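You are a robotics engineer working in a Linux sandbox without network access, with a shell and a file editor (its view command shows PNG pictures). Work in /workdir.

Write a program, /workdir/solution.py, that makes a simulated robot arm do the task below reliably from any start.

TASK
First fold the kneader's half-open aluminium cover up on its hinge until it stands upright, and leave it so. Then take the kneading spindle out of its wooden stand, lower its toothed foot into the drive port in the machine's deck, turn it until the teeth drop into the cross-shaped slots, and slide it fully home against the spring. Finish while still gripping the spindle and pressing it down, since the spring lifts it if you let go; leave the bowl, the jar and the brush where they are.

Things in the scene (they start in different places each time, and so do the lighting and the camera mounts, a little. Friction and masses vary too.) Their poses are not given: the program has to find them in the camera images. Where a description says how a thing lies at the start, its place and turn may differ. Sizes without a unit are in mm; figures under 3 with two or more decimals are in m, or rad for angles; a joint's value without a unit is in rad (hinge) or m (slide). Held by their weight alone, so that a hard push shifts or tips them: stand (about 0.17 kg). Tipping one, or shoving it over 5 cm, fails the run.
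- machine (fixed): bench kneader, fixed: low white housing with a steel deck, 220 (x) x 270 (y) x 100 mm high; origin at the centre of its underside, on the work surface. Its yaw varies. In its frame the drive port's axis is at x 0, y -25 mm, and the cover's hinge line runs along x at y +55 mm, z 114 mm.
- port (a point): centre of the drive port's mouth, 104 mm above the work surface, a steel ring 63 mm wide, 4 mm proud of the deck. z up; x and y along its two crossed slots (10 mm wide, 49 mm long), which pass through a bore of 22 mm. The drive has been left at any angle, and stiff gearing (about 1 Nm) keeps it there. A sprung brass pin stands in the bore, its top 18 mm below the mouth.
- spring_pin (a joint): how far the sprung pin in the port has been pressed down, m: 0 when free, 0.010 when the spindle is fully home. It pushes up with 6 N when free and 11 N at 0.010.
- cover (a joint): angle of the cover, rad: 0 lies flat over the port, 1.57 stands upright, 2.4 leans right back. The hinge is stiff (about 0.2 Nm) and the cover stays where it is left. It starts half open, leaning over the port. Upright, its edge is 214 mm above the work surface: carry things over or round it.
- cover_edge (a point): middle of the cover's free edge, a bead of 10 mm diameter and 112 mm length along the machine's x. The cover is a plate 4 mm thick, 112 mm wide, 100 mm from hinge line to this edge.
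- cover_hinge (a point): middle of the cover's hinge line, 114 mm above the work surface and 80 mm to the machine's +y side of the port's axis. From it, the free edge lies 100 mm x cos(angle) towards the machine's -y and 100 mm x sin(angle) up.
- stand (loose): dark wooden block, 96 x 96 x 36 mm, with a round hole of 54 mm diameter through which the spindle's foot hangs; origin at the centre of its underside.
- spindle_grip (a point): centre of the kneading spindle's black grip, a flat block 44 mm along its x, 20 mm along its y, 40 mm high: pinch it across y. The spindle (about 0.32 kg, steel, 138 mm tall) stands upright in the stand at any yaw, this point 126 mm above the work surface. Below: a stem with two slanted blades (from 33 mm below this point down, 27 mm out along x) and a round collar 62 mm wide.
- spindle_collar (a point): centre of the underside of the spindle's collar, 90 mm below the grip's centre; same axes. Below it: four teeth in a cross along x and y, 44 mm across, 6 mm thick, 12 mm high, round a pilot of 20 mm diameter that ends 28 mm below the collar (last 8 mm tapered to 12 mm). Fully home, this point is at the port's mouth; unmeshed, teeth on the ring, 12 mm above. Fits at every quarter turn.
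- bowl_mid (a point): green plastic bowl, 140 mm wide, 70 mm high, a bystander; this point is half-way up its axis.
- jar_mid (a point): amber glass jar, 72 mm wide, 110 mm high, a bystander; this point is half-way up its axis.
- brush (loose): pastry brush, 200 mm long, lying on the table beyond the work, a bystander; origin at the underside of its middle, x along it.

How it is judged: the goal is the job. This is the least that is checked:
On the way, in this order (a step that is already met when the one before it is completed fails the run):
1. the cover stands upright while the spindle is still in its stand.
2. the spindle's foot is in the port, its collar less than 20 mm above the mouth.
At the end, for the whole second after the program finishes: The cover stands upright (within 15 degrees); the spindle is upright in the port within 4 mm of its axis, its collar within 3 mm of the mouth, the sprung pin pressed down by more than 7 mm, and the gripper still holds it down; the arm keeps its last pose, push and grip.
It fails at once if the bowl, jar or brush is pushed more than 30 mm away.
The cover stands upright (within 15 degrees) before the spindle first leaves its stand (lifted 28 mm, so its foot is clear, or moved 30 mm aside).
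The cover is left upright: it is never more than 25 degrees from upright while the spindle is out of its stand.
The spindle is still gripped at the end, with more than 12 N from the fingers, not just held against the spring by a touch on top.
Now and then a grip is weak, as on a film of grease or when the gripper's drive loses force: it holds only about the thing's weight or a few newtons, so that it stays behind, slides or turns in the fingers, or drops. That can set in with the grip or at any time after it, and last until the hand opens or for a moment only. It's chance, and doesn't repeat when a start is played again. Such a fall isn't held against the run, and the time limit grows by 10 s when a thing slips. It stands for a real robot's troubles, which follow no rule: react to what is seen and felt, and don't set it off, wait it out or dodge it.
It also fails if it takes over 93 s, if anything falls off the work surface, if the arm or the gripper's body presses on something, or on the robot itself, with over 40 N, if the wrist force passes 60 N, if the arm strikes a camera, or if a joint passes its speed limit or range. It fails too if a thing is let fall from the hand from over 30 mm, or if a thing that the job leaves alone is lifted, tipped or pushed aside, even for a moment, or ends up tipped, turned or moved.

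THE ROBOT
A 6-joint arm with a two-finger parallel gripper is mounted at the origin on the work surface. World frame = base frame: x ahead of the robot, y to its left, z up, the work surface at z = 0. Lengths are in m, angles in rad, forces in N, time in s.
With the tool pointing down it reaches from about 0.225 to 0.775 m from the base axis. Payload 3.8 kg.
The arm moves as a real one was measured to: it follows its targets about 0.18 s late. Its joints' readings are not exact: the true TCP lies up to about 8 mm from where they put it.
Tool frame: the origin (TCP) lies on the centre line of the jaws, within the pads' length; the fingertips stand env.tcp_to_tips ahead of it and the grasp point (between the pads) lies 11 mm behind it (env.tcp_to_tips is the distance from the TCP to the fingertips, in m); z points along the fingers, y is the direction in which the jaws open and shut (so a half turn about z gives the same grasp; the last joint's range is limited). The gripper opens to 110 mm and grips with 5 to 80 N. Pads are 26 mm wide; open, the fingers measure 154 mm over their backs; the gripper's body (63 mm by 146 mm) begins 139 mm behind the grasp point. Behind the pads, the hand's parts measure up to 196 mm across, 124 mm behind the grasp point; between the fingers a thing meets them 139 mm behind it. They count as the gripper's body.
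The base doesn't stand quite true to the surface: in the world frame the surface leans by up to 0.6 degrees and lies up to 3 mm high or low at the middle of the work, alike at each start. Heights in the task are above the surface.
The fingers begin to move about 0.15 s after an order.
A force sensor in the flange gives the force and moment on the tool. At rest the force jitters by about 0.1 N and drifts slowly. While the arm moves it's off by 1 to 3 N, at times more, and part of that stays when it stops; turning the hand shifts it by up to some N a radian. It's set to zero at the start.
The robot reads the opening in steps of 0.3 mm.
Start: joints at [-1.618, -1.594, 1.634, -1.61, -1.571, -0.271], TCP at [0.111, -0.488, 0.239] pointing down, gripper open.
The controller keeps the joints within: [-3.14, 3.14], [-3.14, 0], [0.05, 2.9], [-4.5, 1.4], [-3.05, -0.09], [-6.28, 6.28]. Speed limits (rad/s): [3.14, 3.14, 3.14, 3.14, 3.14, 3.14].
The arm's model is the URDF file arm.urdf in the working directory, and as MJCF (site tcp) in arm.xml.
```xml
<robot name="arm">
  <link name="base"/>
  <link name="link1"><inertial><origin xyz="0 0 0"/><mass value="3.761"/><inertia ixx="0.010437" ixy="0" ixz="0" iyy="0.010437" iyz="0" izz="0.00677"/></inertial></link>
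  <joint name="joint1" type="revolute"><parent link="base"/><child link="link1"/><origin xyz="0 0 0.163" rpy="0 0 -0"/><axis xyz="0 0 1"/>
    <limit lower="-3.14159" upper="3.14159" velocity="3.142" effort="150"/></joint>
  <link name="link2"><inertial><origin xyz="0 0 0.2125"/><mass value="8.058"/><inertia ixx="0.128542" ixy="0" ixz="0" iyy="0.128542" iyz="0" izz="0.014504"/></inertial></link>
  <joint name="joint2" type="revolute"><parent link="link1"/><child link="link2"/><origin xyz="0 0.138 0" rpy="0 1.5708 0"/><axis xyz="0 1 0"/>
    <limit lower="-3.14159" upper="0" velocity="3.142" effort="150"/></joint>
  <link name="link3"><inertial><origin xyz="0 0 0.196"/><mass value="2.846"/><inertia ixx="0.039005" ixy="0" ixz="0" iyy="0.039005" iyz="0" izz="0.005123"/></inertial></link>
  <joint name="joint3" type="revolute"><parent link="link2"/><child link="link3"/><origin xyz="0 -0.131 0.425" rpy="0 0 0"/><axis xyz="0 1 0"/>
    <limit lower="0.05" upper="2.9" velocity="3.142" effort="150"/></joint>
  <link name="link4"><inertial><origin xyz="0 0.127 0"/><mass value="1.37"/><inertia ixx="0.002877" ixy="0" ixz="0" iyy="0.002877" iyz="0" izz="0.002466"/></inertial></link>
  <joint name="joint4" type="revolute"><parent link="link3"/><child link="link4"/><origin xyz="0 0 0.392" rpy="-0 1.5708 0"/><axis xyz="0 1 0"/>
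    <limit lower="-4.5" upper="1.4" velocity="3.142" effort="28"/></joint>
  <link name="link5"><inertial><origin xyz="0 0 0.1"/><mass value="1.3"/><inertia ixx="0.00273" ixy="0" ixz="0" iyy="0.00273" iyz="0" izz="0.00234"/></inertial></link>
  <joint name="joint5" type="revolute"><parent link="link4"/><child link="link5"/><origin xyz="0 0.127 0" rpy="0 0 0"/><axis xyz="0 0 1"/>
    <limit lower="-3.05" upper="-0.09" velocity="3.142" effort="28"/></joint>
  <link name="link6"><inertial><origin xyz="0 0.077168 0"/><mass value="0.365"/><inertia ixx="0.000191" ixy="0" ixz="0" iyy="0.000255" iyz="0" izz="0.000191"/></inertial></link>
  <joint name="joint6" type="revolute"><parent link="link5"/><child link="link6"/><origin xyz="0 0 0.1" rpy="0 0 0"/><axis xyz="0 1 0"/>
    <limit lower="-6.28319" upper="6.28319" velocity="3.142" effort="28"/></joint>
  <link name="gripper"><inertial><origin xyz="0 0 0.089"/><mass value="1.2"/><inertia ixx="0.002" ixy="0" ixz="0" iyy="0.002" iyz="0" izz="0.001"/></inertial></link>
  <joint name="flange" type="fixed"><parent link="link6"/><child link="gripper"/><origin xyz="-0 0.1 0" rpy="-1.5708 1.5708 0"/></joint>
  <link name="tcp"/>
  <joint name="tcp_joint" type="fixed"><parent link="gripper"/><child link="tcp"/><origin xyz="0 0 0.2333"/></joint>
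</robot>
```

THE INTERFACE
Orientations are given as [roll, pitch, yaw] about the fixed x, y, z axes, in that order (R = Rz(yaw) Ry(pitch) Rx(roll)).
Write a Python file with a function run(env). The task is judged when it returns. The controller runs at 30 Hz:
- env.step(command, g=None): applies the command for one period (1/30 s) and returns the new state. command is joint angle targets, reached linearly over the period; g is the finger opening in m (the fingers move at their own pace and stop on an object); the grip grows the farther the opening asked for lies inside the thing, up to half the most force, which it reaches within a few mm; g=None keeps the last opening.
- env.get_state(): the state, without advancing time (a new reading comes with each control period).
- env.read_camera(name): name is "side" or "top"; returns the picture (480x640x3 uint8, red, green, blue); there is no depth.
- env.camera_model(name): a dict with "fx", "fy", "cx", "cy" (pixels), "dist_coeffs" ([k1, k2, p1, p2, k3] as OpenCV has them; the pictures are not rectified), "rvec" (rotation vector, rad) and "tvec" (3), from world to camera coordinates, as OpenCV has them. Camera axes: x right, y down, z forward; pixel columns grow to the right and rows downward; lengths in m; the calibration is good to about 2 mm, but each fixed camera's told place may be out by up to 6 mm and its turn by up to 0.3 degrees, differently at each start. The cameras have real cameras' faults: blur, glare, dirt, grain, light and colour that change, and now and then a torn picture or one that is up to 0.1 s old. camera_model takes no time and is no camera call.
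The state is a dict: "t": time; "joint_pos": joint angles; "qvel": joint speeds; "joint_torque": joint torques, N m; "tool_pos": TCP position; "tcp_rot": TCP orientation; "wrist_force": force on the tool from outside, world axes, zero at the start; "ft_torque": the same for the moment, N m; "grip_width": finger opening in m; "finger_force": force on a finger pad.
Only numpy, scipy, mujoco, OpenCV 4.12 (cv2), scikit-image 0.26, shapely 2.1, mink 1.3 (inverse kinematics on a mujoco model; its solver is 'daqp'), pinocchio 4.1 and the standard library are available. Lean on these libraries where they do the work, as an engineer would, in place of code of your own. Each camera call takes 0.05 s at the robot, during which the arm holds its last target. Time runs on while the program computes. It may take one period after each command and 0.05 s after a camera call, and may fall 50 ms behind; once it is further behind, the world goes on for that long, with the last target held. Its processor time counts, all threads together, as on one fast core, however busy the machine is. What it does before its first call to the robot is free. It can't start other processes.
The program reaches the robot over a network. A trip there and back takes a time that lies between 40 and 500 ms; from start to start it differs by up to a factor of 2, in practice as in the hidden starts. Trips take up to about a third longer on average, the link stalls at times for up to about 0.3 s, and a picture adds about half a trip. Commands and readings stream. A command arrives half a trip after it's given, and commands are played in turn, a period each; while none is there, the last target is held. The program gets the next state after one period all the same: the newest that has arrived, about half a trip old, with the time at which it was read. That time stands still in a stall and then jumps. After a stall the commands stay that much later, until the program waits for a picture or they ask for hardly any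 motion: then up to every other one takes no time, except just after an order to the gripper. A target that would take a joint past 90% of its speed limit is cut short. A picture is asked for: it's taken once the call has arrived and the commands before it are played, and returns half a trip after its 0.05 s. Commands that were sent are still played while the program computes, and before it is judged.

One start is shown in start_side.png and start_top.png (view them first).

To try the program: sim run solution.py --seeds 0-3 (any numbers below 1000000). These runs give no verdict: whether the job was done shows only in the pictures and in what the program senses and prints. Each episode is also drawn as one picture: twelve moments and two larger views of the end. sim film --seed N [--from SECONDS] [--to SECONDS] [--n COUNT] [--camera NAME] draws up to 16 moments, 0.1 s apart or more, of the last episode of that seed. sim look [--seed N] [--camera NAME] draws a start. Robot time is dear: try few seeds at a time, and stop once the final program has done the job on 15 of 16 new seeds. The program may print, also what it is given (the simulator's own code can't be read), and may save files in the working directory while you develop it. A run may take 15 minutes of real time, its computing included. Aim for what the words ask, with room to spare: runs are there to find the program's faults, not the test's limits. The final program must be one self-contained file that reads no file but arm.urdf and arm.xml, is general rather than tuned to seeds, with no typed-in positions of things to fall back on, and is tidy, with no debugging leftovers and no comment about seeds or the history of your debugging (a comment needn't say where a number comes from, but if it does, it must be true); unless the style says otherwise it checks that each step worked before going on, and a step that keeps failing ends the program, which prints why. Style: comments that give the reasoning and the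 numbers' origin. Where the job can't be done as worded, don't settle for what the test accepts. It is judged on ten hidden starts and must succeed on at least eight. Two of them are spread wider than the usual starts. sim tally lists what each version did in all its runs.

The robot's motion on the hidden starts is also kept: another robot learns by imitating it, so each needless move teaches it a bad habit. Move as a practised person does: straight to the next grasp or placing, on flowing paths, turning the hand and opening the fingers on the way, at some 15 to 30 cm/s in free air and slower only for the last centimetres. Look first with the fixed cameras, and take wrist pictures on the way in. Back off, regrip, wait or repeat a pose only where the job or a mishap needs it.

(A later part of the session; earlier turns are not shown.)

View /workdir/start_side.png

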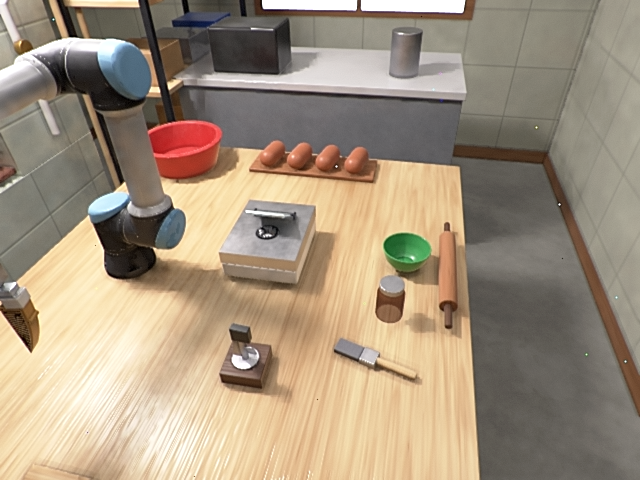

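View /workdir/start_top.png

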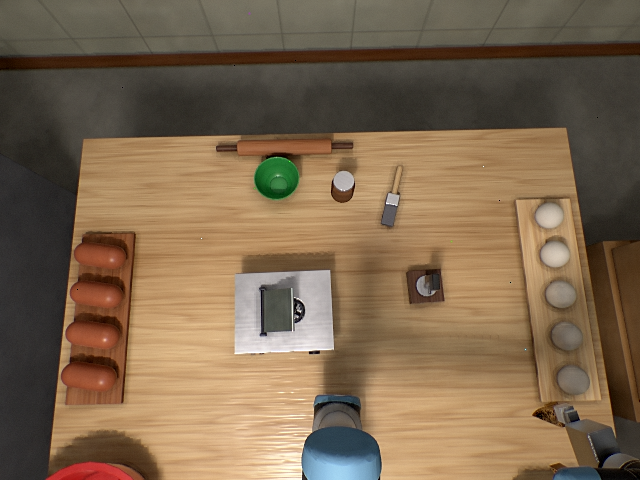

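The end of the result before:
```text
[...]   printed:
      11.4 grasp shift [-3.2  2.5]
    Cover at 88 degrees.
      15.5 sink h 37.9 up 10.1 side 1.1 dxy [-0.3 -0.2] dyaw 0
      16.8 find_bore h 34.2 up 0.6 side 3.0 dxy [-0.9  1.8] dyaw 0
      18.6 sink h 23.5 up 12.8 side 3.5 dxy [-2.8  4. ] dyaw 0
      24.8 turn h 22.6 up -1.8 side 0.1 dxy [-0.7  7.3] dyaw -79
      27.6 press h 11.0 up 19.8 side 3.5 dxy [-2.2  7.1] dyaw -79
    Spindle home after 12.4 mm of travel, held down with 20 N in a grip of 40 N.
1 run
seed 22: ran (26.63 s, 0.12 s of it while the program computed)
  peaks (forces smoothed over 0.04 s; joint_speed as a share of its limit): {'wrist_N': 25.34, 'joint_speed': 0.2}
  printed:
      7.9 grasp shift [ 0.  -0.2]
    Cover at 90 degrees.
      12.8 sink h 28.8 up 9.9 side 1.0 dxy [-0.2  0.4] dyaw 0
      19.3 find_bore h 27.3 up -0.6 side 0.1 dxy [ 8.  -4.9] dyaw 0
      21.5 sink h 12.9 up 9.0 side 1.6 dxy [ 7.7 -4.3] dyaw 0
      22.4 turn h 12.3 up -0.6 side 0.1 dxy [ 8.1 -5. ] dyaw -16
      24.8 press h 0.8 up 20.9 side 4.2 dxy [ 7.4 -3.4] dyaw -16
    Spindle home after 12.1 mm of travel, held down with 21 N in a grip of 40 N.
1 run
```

```bash
cd /workdir; sed -n '195,800p' solution.py; awk 'length>100{print FILENAME": "FNR": "length}' solution.py
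```

```text
        step = left - right
        return length * squash(np.sqrt((step ** 2).mean(-1)) if tint is None else step @ tint)

    def stripes(self, segments):
        """How well each segment lies on a bright stripe about 3 px wide (negative: a dark one)."""
        (middle, left, right), length = self.strips(segments, (0, 2.5, -2.5), 8)
        return length * (squash((middle - left).mean(-1)) + squash((middle - right).mean(-1))) / 2

    def plan(self, channel, z, yaw):
        """`channel` redrawn on the plane at height z, with the matrix from its pixels to x, y."""
        size = 220   # 1.3 m at PLAN_STEP, centred on the middle of the arm's reach ahead
        axes = PLAN_STEP * np.c_[heading(yaw), heading(yaw + np.pi / 2)]
        to_xy = np.c_[axes, (np.mean(REACH), 0) - axes @ np.full(2, size / 2)]
        to_pixel = self.P @ np.vstack([to_xy, (0, 0, z), (0, 0, 1)])
        return cv2.warpPerspective(channel, to_pixel, (size, size), borderMode=cv2.BORDER_REPLICATE,
                                   flags=cv2.INTER_LINEAR | cv2.WARP_INVERSE_MAP), to_xy


PLAN_STEP = 0.006
# The two cameras may each be off by 6 mm and 0.3 degrees, and the side one looks along y at a
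# slant, which stretches its error there. This is how far they can disagree in x and y.
DISAGREE = (0.020, 0.030, 0)


def maximise(score, centre, half_range, count, rounds):
    """Best pose and its score on a grid that shrinks round the best point each round."""
    half_range, count = np.array(half_range, float), np.array(count)
    for _ in range(rounds):
        axes = [c + np.linspace(-h, h, n) for c, h, n in zip(centre, half_range, count)]
        poses = np.stack(np.meshgrid(*axes), -1).reshape(-1, 3)
        scores = score(poses)
        centre = poses[scores.argmax()]
        half_range = half_range * np.minimum(1.4 / np.maximum(count - 1, 1), 0.55)
        count = np.minimum(count, 3)
    return centre, scores.max()


def peaks(score, to_xy, yaw=0.0):
    """Rows (x, y, yaw, score) for the local maxima that lie ahead of the base and within reach."""
    row, column = np.nonzero((score == cv2.dilate(score, np.ones((11, 11)))) & (score > 0))
    xy = np.c_[column, row, np.ones(len(row))] @ to_xy.T
    radius = np.hypot(*xy.T)
    usable = (radius > REACH[0]) & (radius < REACH[1] + 0.05) & (xy[:, 0] > 0.15)
    return np.c_[xy, np.full(len(row), yaw), score[row, column]][usable]


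def strongest(rows, count):
    """The poses of the best few rows from `peaks`, at least 40 mm apart."""
    poses = []
    while len(rows) and len(poses) < count:
        poses.append(rows[rows[:, 3].argmax(), :3])
        rows = rows[np.hypot(*(rows[:, :2] - poses[-1][:2]).T) > 0.04]
    return poses


def deck_guesses(top):
    """Deck-sized rectangles that are bluer than the wood round them or, in glare, brighter."""
    blue = np.log(top.image[..., 2] + 0.1) - 0.7 * np.log(top.image[..., 0] + 0.1)
    blue = cv2.GaussianBlur(blue, (0, 0), 1.2)
    w, h = (round(side / 2 / PLAN_STEP) for side in DECK[:2])
    rows = []
    for yaw in np.radians(np.arange(-90, 90, 5)):
        plan, to_xy = top.plan(blue, DECK[2], yaw)
        dy, dx = np.gradient(plan)
        dx, dy = cv2.blur(dx, (1, 2 * h - 3)), cv2.blur(dy, (2 * w - 3, 1))
        sides = [np.roll(dx, w, 1), -np.roll(dx, -w, 1), np.roll(dy, h, 0), -np.roll(dy, -h, 0)]
        rows.append(peaks(np.sqrt(np.maximum(sides, 0)).sum(0), to_xy, yaw))
    return strongest(np.vstack(rows), 4)


def find_machine(views):
    """The machine's pose in each camera, and the weaker of the two fits' scores."""
    top, side = views['top'], views['side']

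    def in_top(poses):
        return top.edges(place(DECK_EDGES, poses), 8).sum(-1)

    def in_side(poses):   # this camera sees the port's dark rim under the half-open cover
        return (side.edges(place(DECK_EDGES, poses), 8).sum(-1)
                + 2 * side.edges(place(BEZEL, poses), 3, np.full(3, -1 / 3)).sum(-1))

    fits = [maximise(in_top, guess, (0.005, 0.005, 0.05), (5, 5, 5), 6) for guess in deck_guesses(top)]
    if not fits:
        return None, 0
    pose, top_score = max(fits, key=lambda fit: fit[1])
    # The deck looks the same after a half turn; the port and the dark hinge bar do not.
    ways = []
    for turned in (pose, pose + (0, 0, np.pi)):
        other, side_score = maximise(in_side, turned, DISAGREE, (15, 15, 1), 5)
        ways.append((side_score - top.stripes(place(HINGE, turned))[0], side_score, turned, other))
    _, side_score, pose, other = max(ways, key=lambda way: way[0])
    return {'top': pose, 'side': other}, min(top_score, side_score)


COVER_ANGLES = np.arange(0.1, 2.4, 0.01)


def cover_scores(views, machine):
    """Evidence for each of COVER_ANGLES: the bright bead and, less telling, the plate's flanks."""
    def lines(ends):
        return np.array([[on_cover(x, r, COVER_ANGLES) for x, r in pair] for pair in ends]
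                        ).transpose(2, 0, 1, 3)

    half = COVER_HALF_WIDTH
    bead = lines([((x, COVER_LENGTH), (x + half, COVER_LENGTH)) for x in (-half, 0)])
    flanks = lines([((x, r), (x, r + 0.045)) for x in (-half, half) for r in (0.01, 0.055)])
    total = 0
    for name, view in views.items():
        score = (view.stripes(place(bead, machine[name])[0]).sum(-1)
                 + 0.5 * view.edges(place(flanks, machine[name])[0], 6).sum(-1))
        # The glint lies on a different part of the bead for each camera, about 0.05 rad apart,
        # so each peak is widened until the two overlap.
        total = total + 0.8 * maximum_filter1d(score, 7) + 0.2 * score
    return total


def box_score(view, shape, poses):
    """Fit of a box: its silhouette counts fully, edges between two seen faces a little."""
    edges = place(shape[0], poses)
    normals = place(shape[1], poses * (0, 0, 1))
    faces_seen = (((view.eye - edges[..., :1, :]) * normals).sum(-1) > 0).sum(-1)
    return (np.array([0, 1, 0.3])[faces_seen] * view.edges(edges, 5)).sum(-1)


COLLAR_TINT = np.array([-0.1, 0.3, 0.8], np.float32)   # grey on red-brown shows most in blue


def collar_score(view, poses):
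    return view.edges(place(COLLAR, poses), 3, COLLAR_TINT).sum(-1)


def collar_guesses(views, machine):
    """Places, away from the machine, where both cameras see a pale disc on a dark patch."""
    x, y = PLAN_STEP * np.mgrid[-7:8, -7:8][::-1]
    radius = np.hypot(x, y) + 1e-9
    rim = np.exp(-((radius - COLLAR_RADIUS) / 0.004) ** 2) / radius
    neighbours = np.round(0.084 / PLAN_STEP * heading(np.arange(8) * np.pi / 4).T).astype(int)
    scores = {}
    for name, view in views.items():
        plan, to_xy = view.plan(view.image, STAND[2] + COLLAR_THICKNESS, 0.0)
        # Nearly the edges' direction alone, so that a dim collar beats a bright straight edge.
        dy, dx = np.gradient(plan @ COLLAR_TINT)
        strength = np.hypot(dx, dy) + 0.02
        disc = -cv2.filter2D(dx / strength, -1, rim * x) - cv2.filter2D(dy / strength, -1, rim * y)
        # Darker than six of eight neighbours; the others may be shadows or other things.
        light = np.log(plan[..., 1] + 0.05)
        around = np.sort([np.roll(cv2.blur(light, (5, 5)), n, (0, 1)) for n in neighbours], 0)[2]
        patch = np.sqrt(np.maximum(around - cv2.blur(light, (15, 15)), 0))
        scores[name] = disc + 40 * patch   # this weight ranked the true stand best on sample pictures
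    rows = peaks(scores['top'] + 0.7 * cv2.dilate(scores['side'], np.ones((9, 7))), to_xy)
    return strongest(rows[np.hypot(*(rows[:, :2] - machine['top'][:2]).T) > 0.15], 5)


def fit_collar(view, near, leeway):
    count = int(2 * leeway / 0.003) | 1   # steps of about a pixel
    return maximise(lambda poses: collar_score(view, poses), near,
                    (leeway, leeway, 0), (count, count, 1), 5)[0]


GRIP_YAWS = np.radians(np.arange(0, 180, 4))


def grip_scores(view, spot):
    """Evidence for each of GRIP_YAWS that the black grip stands above the collar at `spot`."""
    nudges = (-0.0015, 0, 0.0015)   # allow for the collar fit's own error, half a pixel
    poses = np.array([(spot[0] + a, spot[1] + b, yaw) for a in nudges for b in nudges
                      for yaw in GRIP_YAWS])
    return box_score(view, GRIP_BOX, poses).reshape(-1, len(GRIP_YAWS)).max(0)


def find_spindle(views, machine):
    """The spindle's pose in each camera, and the summed score of stand, collar and grip."""
    top, side = views['top'], views['side']

    def stand_in(view):
        return lambda poses: box_score(view, STAND_BOX, poses) + collar_score(view, poses)

    stand, best = None, 0
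    for guess in collar_guesses(views, machine):
        # Start from the collar: the stand's own outline is easily mistaken for its shadow's.
        pose, top_score = maximise(stand_in(top), fit_collar(top, guess, 0.045),
                                   (0.002, 0.002, 0.75), (3, 3, 13), 3)
        other, side_score = maximise(stand_in(side), pose, DISAGREE, (13, 13, 1), 3)
        if top_score + side_score > best:
            stand, best = {'top': pose, 'side': other}, top_score + side_score
    if stand is None:
        return None, 0
    # The foot has 5 mm of play in the stand's hole.
    spots = {name: fit_collar(view, stand[name], 0.007) for name, view in views.items()}
    scores = sum(grip_scores(view, spots[name]) for name, view in views.items())
    yaw = GRIP_YAWS[scores.argmax()]
    return {name: np.r_[spot[:2], yaw] for name, spot in spots.items()}, best + scores.max()


def slot_wave(view, machine_pose):
    """Fourth harmonic of the darkness round the bore; its phase is four times the slots' yaw."""
    angles = np.linspace(0, 2 * np.pi, 48, endpoint=False)
    radii = np.linspace(0.014, 0.023, 5)[:, None, None]   # between the bore and the slots' ends
    points = place(PORT, machine_pose) + radii * np.c_[heading(angles).T, 0 * angles]
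    return -(view.sample(view.project(points)).mean((0, 2)) * np.exp(4j * angles)).mean()


def blend(poses):
    """One pose from the two cameras', trusting the side camera less along its line of sight."""
    return poses['top'] + (0.45, 0.2, 0) * (poses['side'] - poses['top'])


# --------------------------------------------------------------------------------------------
# Moving
# --------------------------------------------------------------------------------------------

def for_arm(xy):
    """Where to send the TCP so that it truly arrives at xy."""
    return (np.hypot(*xy[:2]) + REACH_SHORTFALL) * heading(bearing(xy) + BASE_TURN)


def easiest_yaw(yaw, xy, start):
    """Of `yaw` and its half turn, the one that turns the wrist less on going from `start` to xy."""
    return nearest(yaw, start[3] + bearing(xy) - bearing(start), np.pi)


def periods(seconds):
    return range(round(seconds / DT))


class Arm:
    """Streams hand poses to the robot. `pose` is the last one sent, `state` the newest reading."""

    # Paths are straight legs run through this half-second window, which rounds their corners
    # (by about 10 mm at cruising speed) and eases them in and out.
    WINDOW = np.hanning(17)[1:-1] / np.hanning(17).sum()

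    def __init__(self, env):
        self.env = env
        self.configuration = mink.Configuration(mujoco.MjModel.from_xml_path('arm.xml'))
        self.task = mink.FrameTask('tcp', 'site', position_cost=1.0, orientation_cost=1.0)
        self.state = env.get_state()
        self.recent = deque([self.state], 4)
        self.configuration.update(np.array(self.state['joint_pos']))
        self.pose = np.r_[self.state['tool_pos'], self.state['tcp_rot'][2], OPEN]

    def step(self, pose):
        opening = float(pose[4]) if abs(pose[4] - self.pose[4]) > 1e-9 else None
        self.pose = np.array(pose)
        down = mink.SO3.from_rpy_radians(np.pi, 0, pose[3])
        self.task.set_target(mink.SE3.from_rotation_and_translation(down, self.pose[:3]))
        for _ in range(2):   # the target has moved 10 mm at most, so two Newton steps do
            speeds = mink.solve_ik(self.configuration, [self.task], DT, 'daqp', damping=1e-8)
            self.configuration.integrate_inplace(speeds, DT)
        self.state = self.env.step(self.configuration.q.copy(), opening)
        self.recent.append(self.state)

    def mean(self, key):
        return np.mean([state[key] for state in self.recent], 0)

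    def wait(self, seconds, until):
        for _ in periods(seconds):
            if until():
                return
            self.step(self.pose)

    def smoothed(self, samples):
        padded = np.pad(samples, ((len(self.WINDOW) - 1,) * 2, (0, 0)), 'edge')
        return np.stack([np.convolve(c, self.WINDOW, 'valid') for c in padded.T], 1)

    def move(self, legs, until=lambda: False):
        """Flow through legs of (pose, speed). If `until` comes true, ease to a stop: False."""
        poses = np.array([self.pose] + [pose for pose, _ in legs])
        change = np.diff(poses, axis=0)
        durations = np.max([np.linalg.norm(change[:, :3], axis=1) / [speed for _, speed in legs],
                            np.abs(change[:, 3]) / TURN_RATE, np.abs(change[:, 4]) / FINGER_RATE], 0)
        times = np.r_[0, np.cumsum(durations + 1e-6)]
        ticks = np.arange(DT, times[-1] + 2 * DT, DT)
        samples = np.stack([np.interp(ticks, times, c) for c in poses.T], 1)
        # High and far out, the elbow would straighten and have to spin fast. By the link lengths
        # in arm.urdf, this keeps the wrist within 0.80 m of the shoulder (0.817 m is straight).
        limit = np.hypot(np.sqrt(0.80 ** 2 - (samples[:, 2] + 0.170) ** 2) + 0.100, 0.134)
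        samples[:, :2] *= np.minimum(1, limit / np.hypot(*samples[:, :2].T))[:, None]
        for k, pose in enumerate(self.smoothed(samples)):
            self.step(pose)
            if until():
                for rest in self.smoothed(samples[:k + 1])[k + 1:]:
                    self.step(rest)
                return False
        return True

    def arrived(self, within=0.001):
        return np.linalg.norm(self.state['tool_pos'] - self.pose[:3]) < within

    def empty(self):
        """The fingers have closed well past the 20 mm grip."""
        return self.state['grip_width'] < 0.012

    def firm(self):
        """The fingers squeeze the grip across its flats, with at least half of the usual 40 N."""
        return 0.015 < self.state['grip_width'] < 0.023 and self.state['finger_force'] > 20


# --------------------------------------------------------------------------------------------
# Seating the spindle by touch
# --------------------------------------------------------------------------------------------

class Seating:
    """From just above the port to fully home.

    A command shows in the readings only about half a second later, and the arm is stiff: some
    11 N per mm. So no command here runs more than a set lead ahead of the last *measured* pose,
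    which bounds the contact force whatever the link's delays and stalls.
    """

    MOST = 40     # N that the lead could cause at worst; the wrist's limit is 60
< truncated 33 characters >h while turning: enough to snap them 1 mm into the slots
    HOME = 22     # N to finish with: twice what the spring pushes back

    def __init__(self, arm, home_z, direction):
        self.arm = arm
        self.home_z = home_z         # TCP height at which the collar should meet the mouth
        self.direction = direction   # +1 or -1: the way to the nearest slot
        self.meshed = False
        self.tare(0.0)

    def tare(self, borne):
        """Zero the sensor, which shifts with every move, given the N that the port now bears."""
        self.zero_force = self.arm.mean('wrist_force')[2] - borne
        self.zero_moment = self.arm.mean('ft_torque')

    @property
    def height(self):
        """The collar's height above the mouth, unless the spindle has slid in the fingers."""
        return self.arm.state['tool_pos'][2] - self.home_z

    @property
    def up(self):
        return self.arm.state['wrist_force'][2] - self.zero_force

    @property
    def side(self):
        moment = self.arm.state['ft_torque'] - self.zero_moment
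        return np.array([-moment[1], moment[0]]) / LEVER

    @property
    def twist(self):
        return self.arm.state['ft_torque'][2] - self.zero_moment[2]

    def comply(self, push, expect=np.inf, turn=0, xy=None):
        """One period of pressing down with `push` N while giving way sideways.

        Down to the height `expect` it sinks at the full lead, as no hard contact is due before.
        `turn` (+1 or -1) turns the hand; `xy` steers it instead of giving way.
        """
        arm = self.arm
        pose, at = arm.pose.copy(), arm.state['tool_pos']

        give = SERVO_GIVE_PER_M * np.hypot(*at[:2]) + HIDDEN_GIVE
        unloaded = at[2] + HIDDEN_GIVE * self.up
        goal = max(unloaded - self.MOST * give, min(self.home_z + expect, unloaded - push * give))
        pose[2] += np.clip(0.5 * (goal - pose[2]), -0.015 * DT, 0.015 * DT)

        # Under 0.5 N is noise; and pressed on harder than the spring, friction holds the spindle
        # so stiffly that giving way would only rock it.
        force = np.hypot(*self.side)
        if xy is not None:
            pose[:2] = xy
        elif force > 0.5 and self.up < 13:
            centred = at[:2] + SIDE_GIVE * self.side * (1 - 0.5 / force)
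            pose[:2] += np.clip(0.12 * (centred - pose[:2]), -0.01 * DT, 0.01 * DT)

        if turn:
            # The teeth fit over 10 degrees. With a lead of 7 the hand is still inside that
            # window when the drop is felt, and need not turn back.
            lead = turn * nearest(pose[3] - arm.state['tcp_rot'][2], 0, 2 * np.pi)
            pose[3] += turn * np.clip(np.radians(7) - lead, 0, 0.35 * DT)
        elif abs(self.twist) > 0.15:   # ease the teeth off the slots' sides
            pose[3] += np.clip(0.1 * self.twist, -0.1, 0.1) * DT

        arm.step(pose)
        if arm.empty():
            raise Failure('the spindle dropped out of the hand at the port')

    def sink(self):
        """Go down until the foot rests on something."""
        felt = 0
        for _ in periods(20):
            self.comply(self.LIGHT, expect=TEETH - 0.001)
            # On the pilot's taper the port pushes about as much sideways as up: not a rest.
            felt = felt + 1 if self.up - np.hypot(*self.side) > 4 else 0
            if felt == 3:
                return
            if self.height < PIN - 0.005:
                raise Slipped('the hand sank past the ring and the pin without feeling them')
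        raise Failure('the pilot jams on its way into the bore')

    def find_bore(self):
        """The pilot seems to stand on the ring: slide it round a widening spiral until it drops."""
        centre, start = self.arm.pose[:2].copy(), self.height
        for _ in periods(1.2):   # let the landing's force die down before sliding
            self.comply(6, xy=centre)
        radius = angle = 0.0
        for _ in periods(25):
            resting = self.up > 2
            caught_up = np.hypot(*(self.arm.pose[:2] - self.arm.state['tool_pos'][:2])) < 0.0045
            if resting and caught_up:
                # The taper catches within 5 mm, so begin that far out and gain 5 mm a turn.
                if radius < 0.005:
                    radius += 0.015 * DT
                else:
                    angle += 0.015 * DT / radius
                    radius = 0.005 * (1 + angle / (2 * np.pi))
            self.comply(6, xy=centre + radius * heading(angle) if resting else None)
            if self.height < start - 0.0015:
                return
            # Sliding on the ring takes 2 to 3 N. Twice that means that the bore already holds it.
            if np.hypot(*self.side) > 6.5:
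                self.arm.move([(np.r_[centre, self.arm.pose[2:]], 0.02)])
                raise Slipped('the pilot is in the bore, but the spindle hangs low in the fingers')
        raise Failure('the pilot does not find the bore')

    def turn(self):
        """Turn under light pressure until the teeth drop. Returns how far they have yet to go."""
        start, yaw = self.height, self.arm.pose[3]
        for _ in periods(20):
            self.comply(self.LIGHT, turn=self.direction)
            if self.up < 2.5:             # 2 mm of free fall between the ring and the pin
                return TEETH
            if abs(self.twist) > 0.45:    # against a slot's side: they were in from the start
                return PIN
            if self.height < start - 0.005 or abs(self.arm.pose[3] - yaw) > np.radians(110):
                break
        raise Slipped('turning did not drop the teeth')

    def press(self, start, travel):
        """Slide home against the spring, `travel` below the height `start`, and stay there."""
        home, solid = start - travel, 0
        for _ in periods(12):
            self.comply(self.HOME, expect=home - 0.0012)
            # The spring gives 6 to 11 N, so 16 N for a third of a second is a hard stop.
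            solid = solid + 1 if self.up > 16 else 0
            if solid == 10:
                if self.height > home + 0.002:
                    self.meshed = False
                    raise Slipped('it stopped short of home')
                if not self.arm.firm():
                    raise Slipped('the fingers have lost their force')
                return
            if self.height < home + PIN - 0.004:
                self.meshed = self.up > 3.5
                if not self.meshed:
                    raise Slipped('the hand went down without the spring pushing back')
            if self.height < home - 0.003:
                raise Slipped('the fingers slid down the grip')
        raise Slipped('no hard stop was felt')

    def regrip(self):
        """With its pilot in the bore the spindle stands by itself: let go and take it afresh."""
        arm = self.arm
        for _ in periods(1.0):   # unload the spring first, or it would throw the spindle up
            if self.up < 4:
                break
            arm.step(arm.pose + (0, 0, 0.01 * DT, 0, 0))
        xy, yaw = arm.pose[:2], arm.pose[3]
        rest_z = self.home_z + (PIN if self.meshed else TEETH)
        arm.move([(np.r_[arm.pose[:4], 0.036], 0.05), (np.r_[xy, rest_z, yaw, 0.04], 0.05)])
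        arm.wait(1.0, arm.arrived)
        self.tare(SPINDLE_WEIGHT)
        arm.move([(np.r_[xy, rest_z, yaw, 0.0], 0.05)])
        arm.wait(1.0, arm.firm)

    def run(self):
        for _ in range(TRIES):
            try:
                self.sink()
                # Resting far above the teeth's height: on the ring's face, until it has gone 10 mm in.
                too_high = max(PILOT - 0.006, self.height - 0.010)
                while self.height > too_high:
                    self.find_bore()
                    self.sink()
                start = self.height
                self.press(start, PIN if self.meshed else self.turn())
                print(f'Spindle home after {1000 * (start - self.height):.1f} mm of travel, held '
                      f"down with {self.up:.0f} N in a grip of {self.arm.state['finger_force']:.0f} N.")
                return
            except Slipped as slip:
                print(f'Gripping again: {slip}.')
                self.regrip()
        raise Failure('the spindle would not go home')


# --------------------------------------------------------------------------------------------
# The job
# --------------------------------------------------------------------------------------------

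class Job:
    def __init__(self, env):
        self.env = env
        self.arm = Arm(env)
        self.cameras = {name: env.camera_model(name) for name in ('top', 'side')}
        self.machine = self.spindle = None   # poses per camera
        self.cover = None                    # angle
        self.bare_collar = None              # the collar's score in the first side picture
        self.slots = 0                       # sum of slot_wave over the pictures so far

    def look(self, *names):
        return {name: View(self.cameras[name], self.env.read_camera(name)) for name in names}

    def survey(self):
        """Find everything from the start pose, where the arm hides nothing."""
        for _ in range(TRIES):   # another pair of pictures helps when one was torn or glared
            views = self.look('top', 'side')
            # On sample pictures, true machines scored over 70 and a false one 30;
            # true spindles scored over 125 and false ones under 100.
            self.machine, score = find_machine(views)
            if score < 45:
                continue
            self.spindle, score = find_spindle(views, self.machine)
            if score < 108:
                continue
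            self.cover = COVER_ANGLES[cover_scores(views, self.machine).argmax()]
            self.bare_collar = collar_score(views['side'], self.spindle['side'])[0]
            self.slots = slot_wave(views['side'], self.machine['side'])
            return
        raise Failure('the machine and the spindle were not both found in the pictures')

    def cover_legs(self):
        """Legs that straddle the bead, sweep it upright with one finger's pad, and lift off.

        A push needs no grip on the bead, and where the flat pad stops sets the angle:
        5 mm of error is 3 degrees.
        """
        machine = blend(self.machine)
        yaw = easiest_yaw(machine[2], machine, self.arm.pose)
        way = 1 if self.cover < UPRIGHT else -1

        def at(angle, gap, lift):
            """The pad `gap` short of the bead, the TCP `lift` above it; clear of the hinge bar."""
            offset = (0, way * (OPEN / 2 - BEAD_RADIUS - gap), lift)
            point = place(on_cover(0, COVER_LENGTH, angle) + offset, machine)[0]
            return np.r_[for_arm(point), max(point[2], HINGE_Z + 0.024), yaw, OPEN]

        # Pushed level, a low cover would lock by friction on the pad. So the pad runs up to the
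        # bead along the arc's tangent and keeps rising a little faster than the bead does.
        run_up = 0.016
        low = -0.020 - run_up / abs(np.tan(self.cover))
        # The path's rounding and the pad's give take about 3 degrees off the sweep's end.
        end = UPRIGHT + way * np.radians(3)
        sweep = zip(np.linspace(self.cover, end, 8), np.linspace(-0.020, -0.008, 8))
        # With the TCP 45 mm above the bead, the fingertips clear it by 32 mm.
        return ([(at(self.cover, 0.03, 0.045), CRUISE),
                 (at(self.cover, run_up + 0.004, low + 0.01), 0.17),
                 (at(self.cover, run_up, low), 0.07)]
                + [(at(angle, 0, lift), 0.09) for angle, lift in sweep]
                + [(at(end, 0.012, 0.045), 0.15)])

    def grasp(self, legs):
        """Go on from `legs` to pinch the spindle; as the grip builds, look at cover and slots."""
        arm = self.arm
        spindle = blend(self.spindle)
        last = legs[-1][0] if legs else arm.pose
        xy, z = for_arm(spindle), GRIP_Z - GRASP_POINT
        yaw = easiest_yaw(spindle[2], xy, last)
        # Stay above the upright cover (219 mm) for most of the way, and come straight down for
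        # the last 40 mm, where the fingertips are beside the grip.
        arm.move(legs + [(np.r_[xy + 0.25 * (last[:2] - xy), 0.25, yaw, READY], CRUISE),
                         (np.r_[xy, z + 0.075, yaw, READY], CRUISE),
                         (np.r_[xy, z + 0.04, yaw, READY], 0.2),
                         (np.r_[xy, z, yaw, READY], 0.1),
                         (np.r_[xy, z, yaw, 0.0], 0.1)])
        views = self.look('top', 'side')
        arm.step(arm.pose)
        arm.wait(0.7, arm.firm)   # a stall in the link may delay the reading

        # The arm may hide the cover from one camera, so a stray edge can score about as well as
        # the bead. Only a clearly better fit away from upright counts against the push.
        scores = cover_scores(views, self.machine)
        upright = is_upright(COVER_ANGLES)
        if scores.max() < 1.15 * scores[upright].max():
            scores = np.where(upright, scores, -np.inf)
        self.cover = COVER_ANGLES[scores.argmax()]
        self.slots += slot_wave(views['top'], self.machine['top'])

        # The jaws have drawn the spindle onto their centre line; see by how much, unless the
        # upright cover now hides most of the collar.
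        shifts = np.arange(-0.012, 0.012, 0.00025)[:, None] * np.r_[heading(yaw + np.pi / 2), 0]
        scores = collar_score(views['side'], self.spindle['side'] + shifts)
        shift = shifts[scores.argmax()] if scores.max() > 0.6 * self.bare_collar else 0
        self.spindle = {name: np.r_[(pose + shift)[:2], yaw] for name, pose in self.spindle.items()}

    def carry(self):
        """Lift the spindle out and bring it just above the port. None if it left the hand."""
        arm = self.arm
        start, width = arm.pose.copy(), arm.state['grip_width']
        machine = blend(self.machine)
        # Going by the step from spindle to port cancels the cameras' common error, and any
        # offset of the spindle in the hand.
        aim = start[:2] + for_arm(place(PORT, machine)[0]) - for_arm(blend(self.spindle))
        slot = nearest(np.angle(self.slots) / 4, start[3], np.pi / 2)
        direction = 1 if slot > start[3] else -1
        yaw = slot - direction * SHORT_OF_SLOT
        # Likewise for heights: the collar lies on the stand's top now.
        home_z = start[2] + PORT[2] - STAND[2]
        distance = np.hypot(*(aim - start[:2]))

        def at(along, tip_z):
            """`along` m on the way, with the pilot's tip `tip_z` above the work surface."""
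            share = along / distance
            return np.r_[start[:2] + share * (aim - start[:2]), tip_z + home_z - PORT[2] + PILOT,
                         start[3] + share * (yaw - start[3]), 0.0]
solution.py: 276: 103
solution.py: 343: 102
solution.py: 465: 101
solution.py: 666: 103
solution.py: 674: 104
solution.py: 834: 106
```

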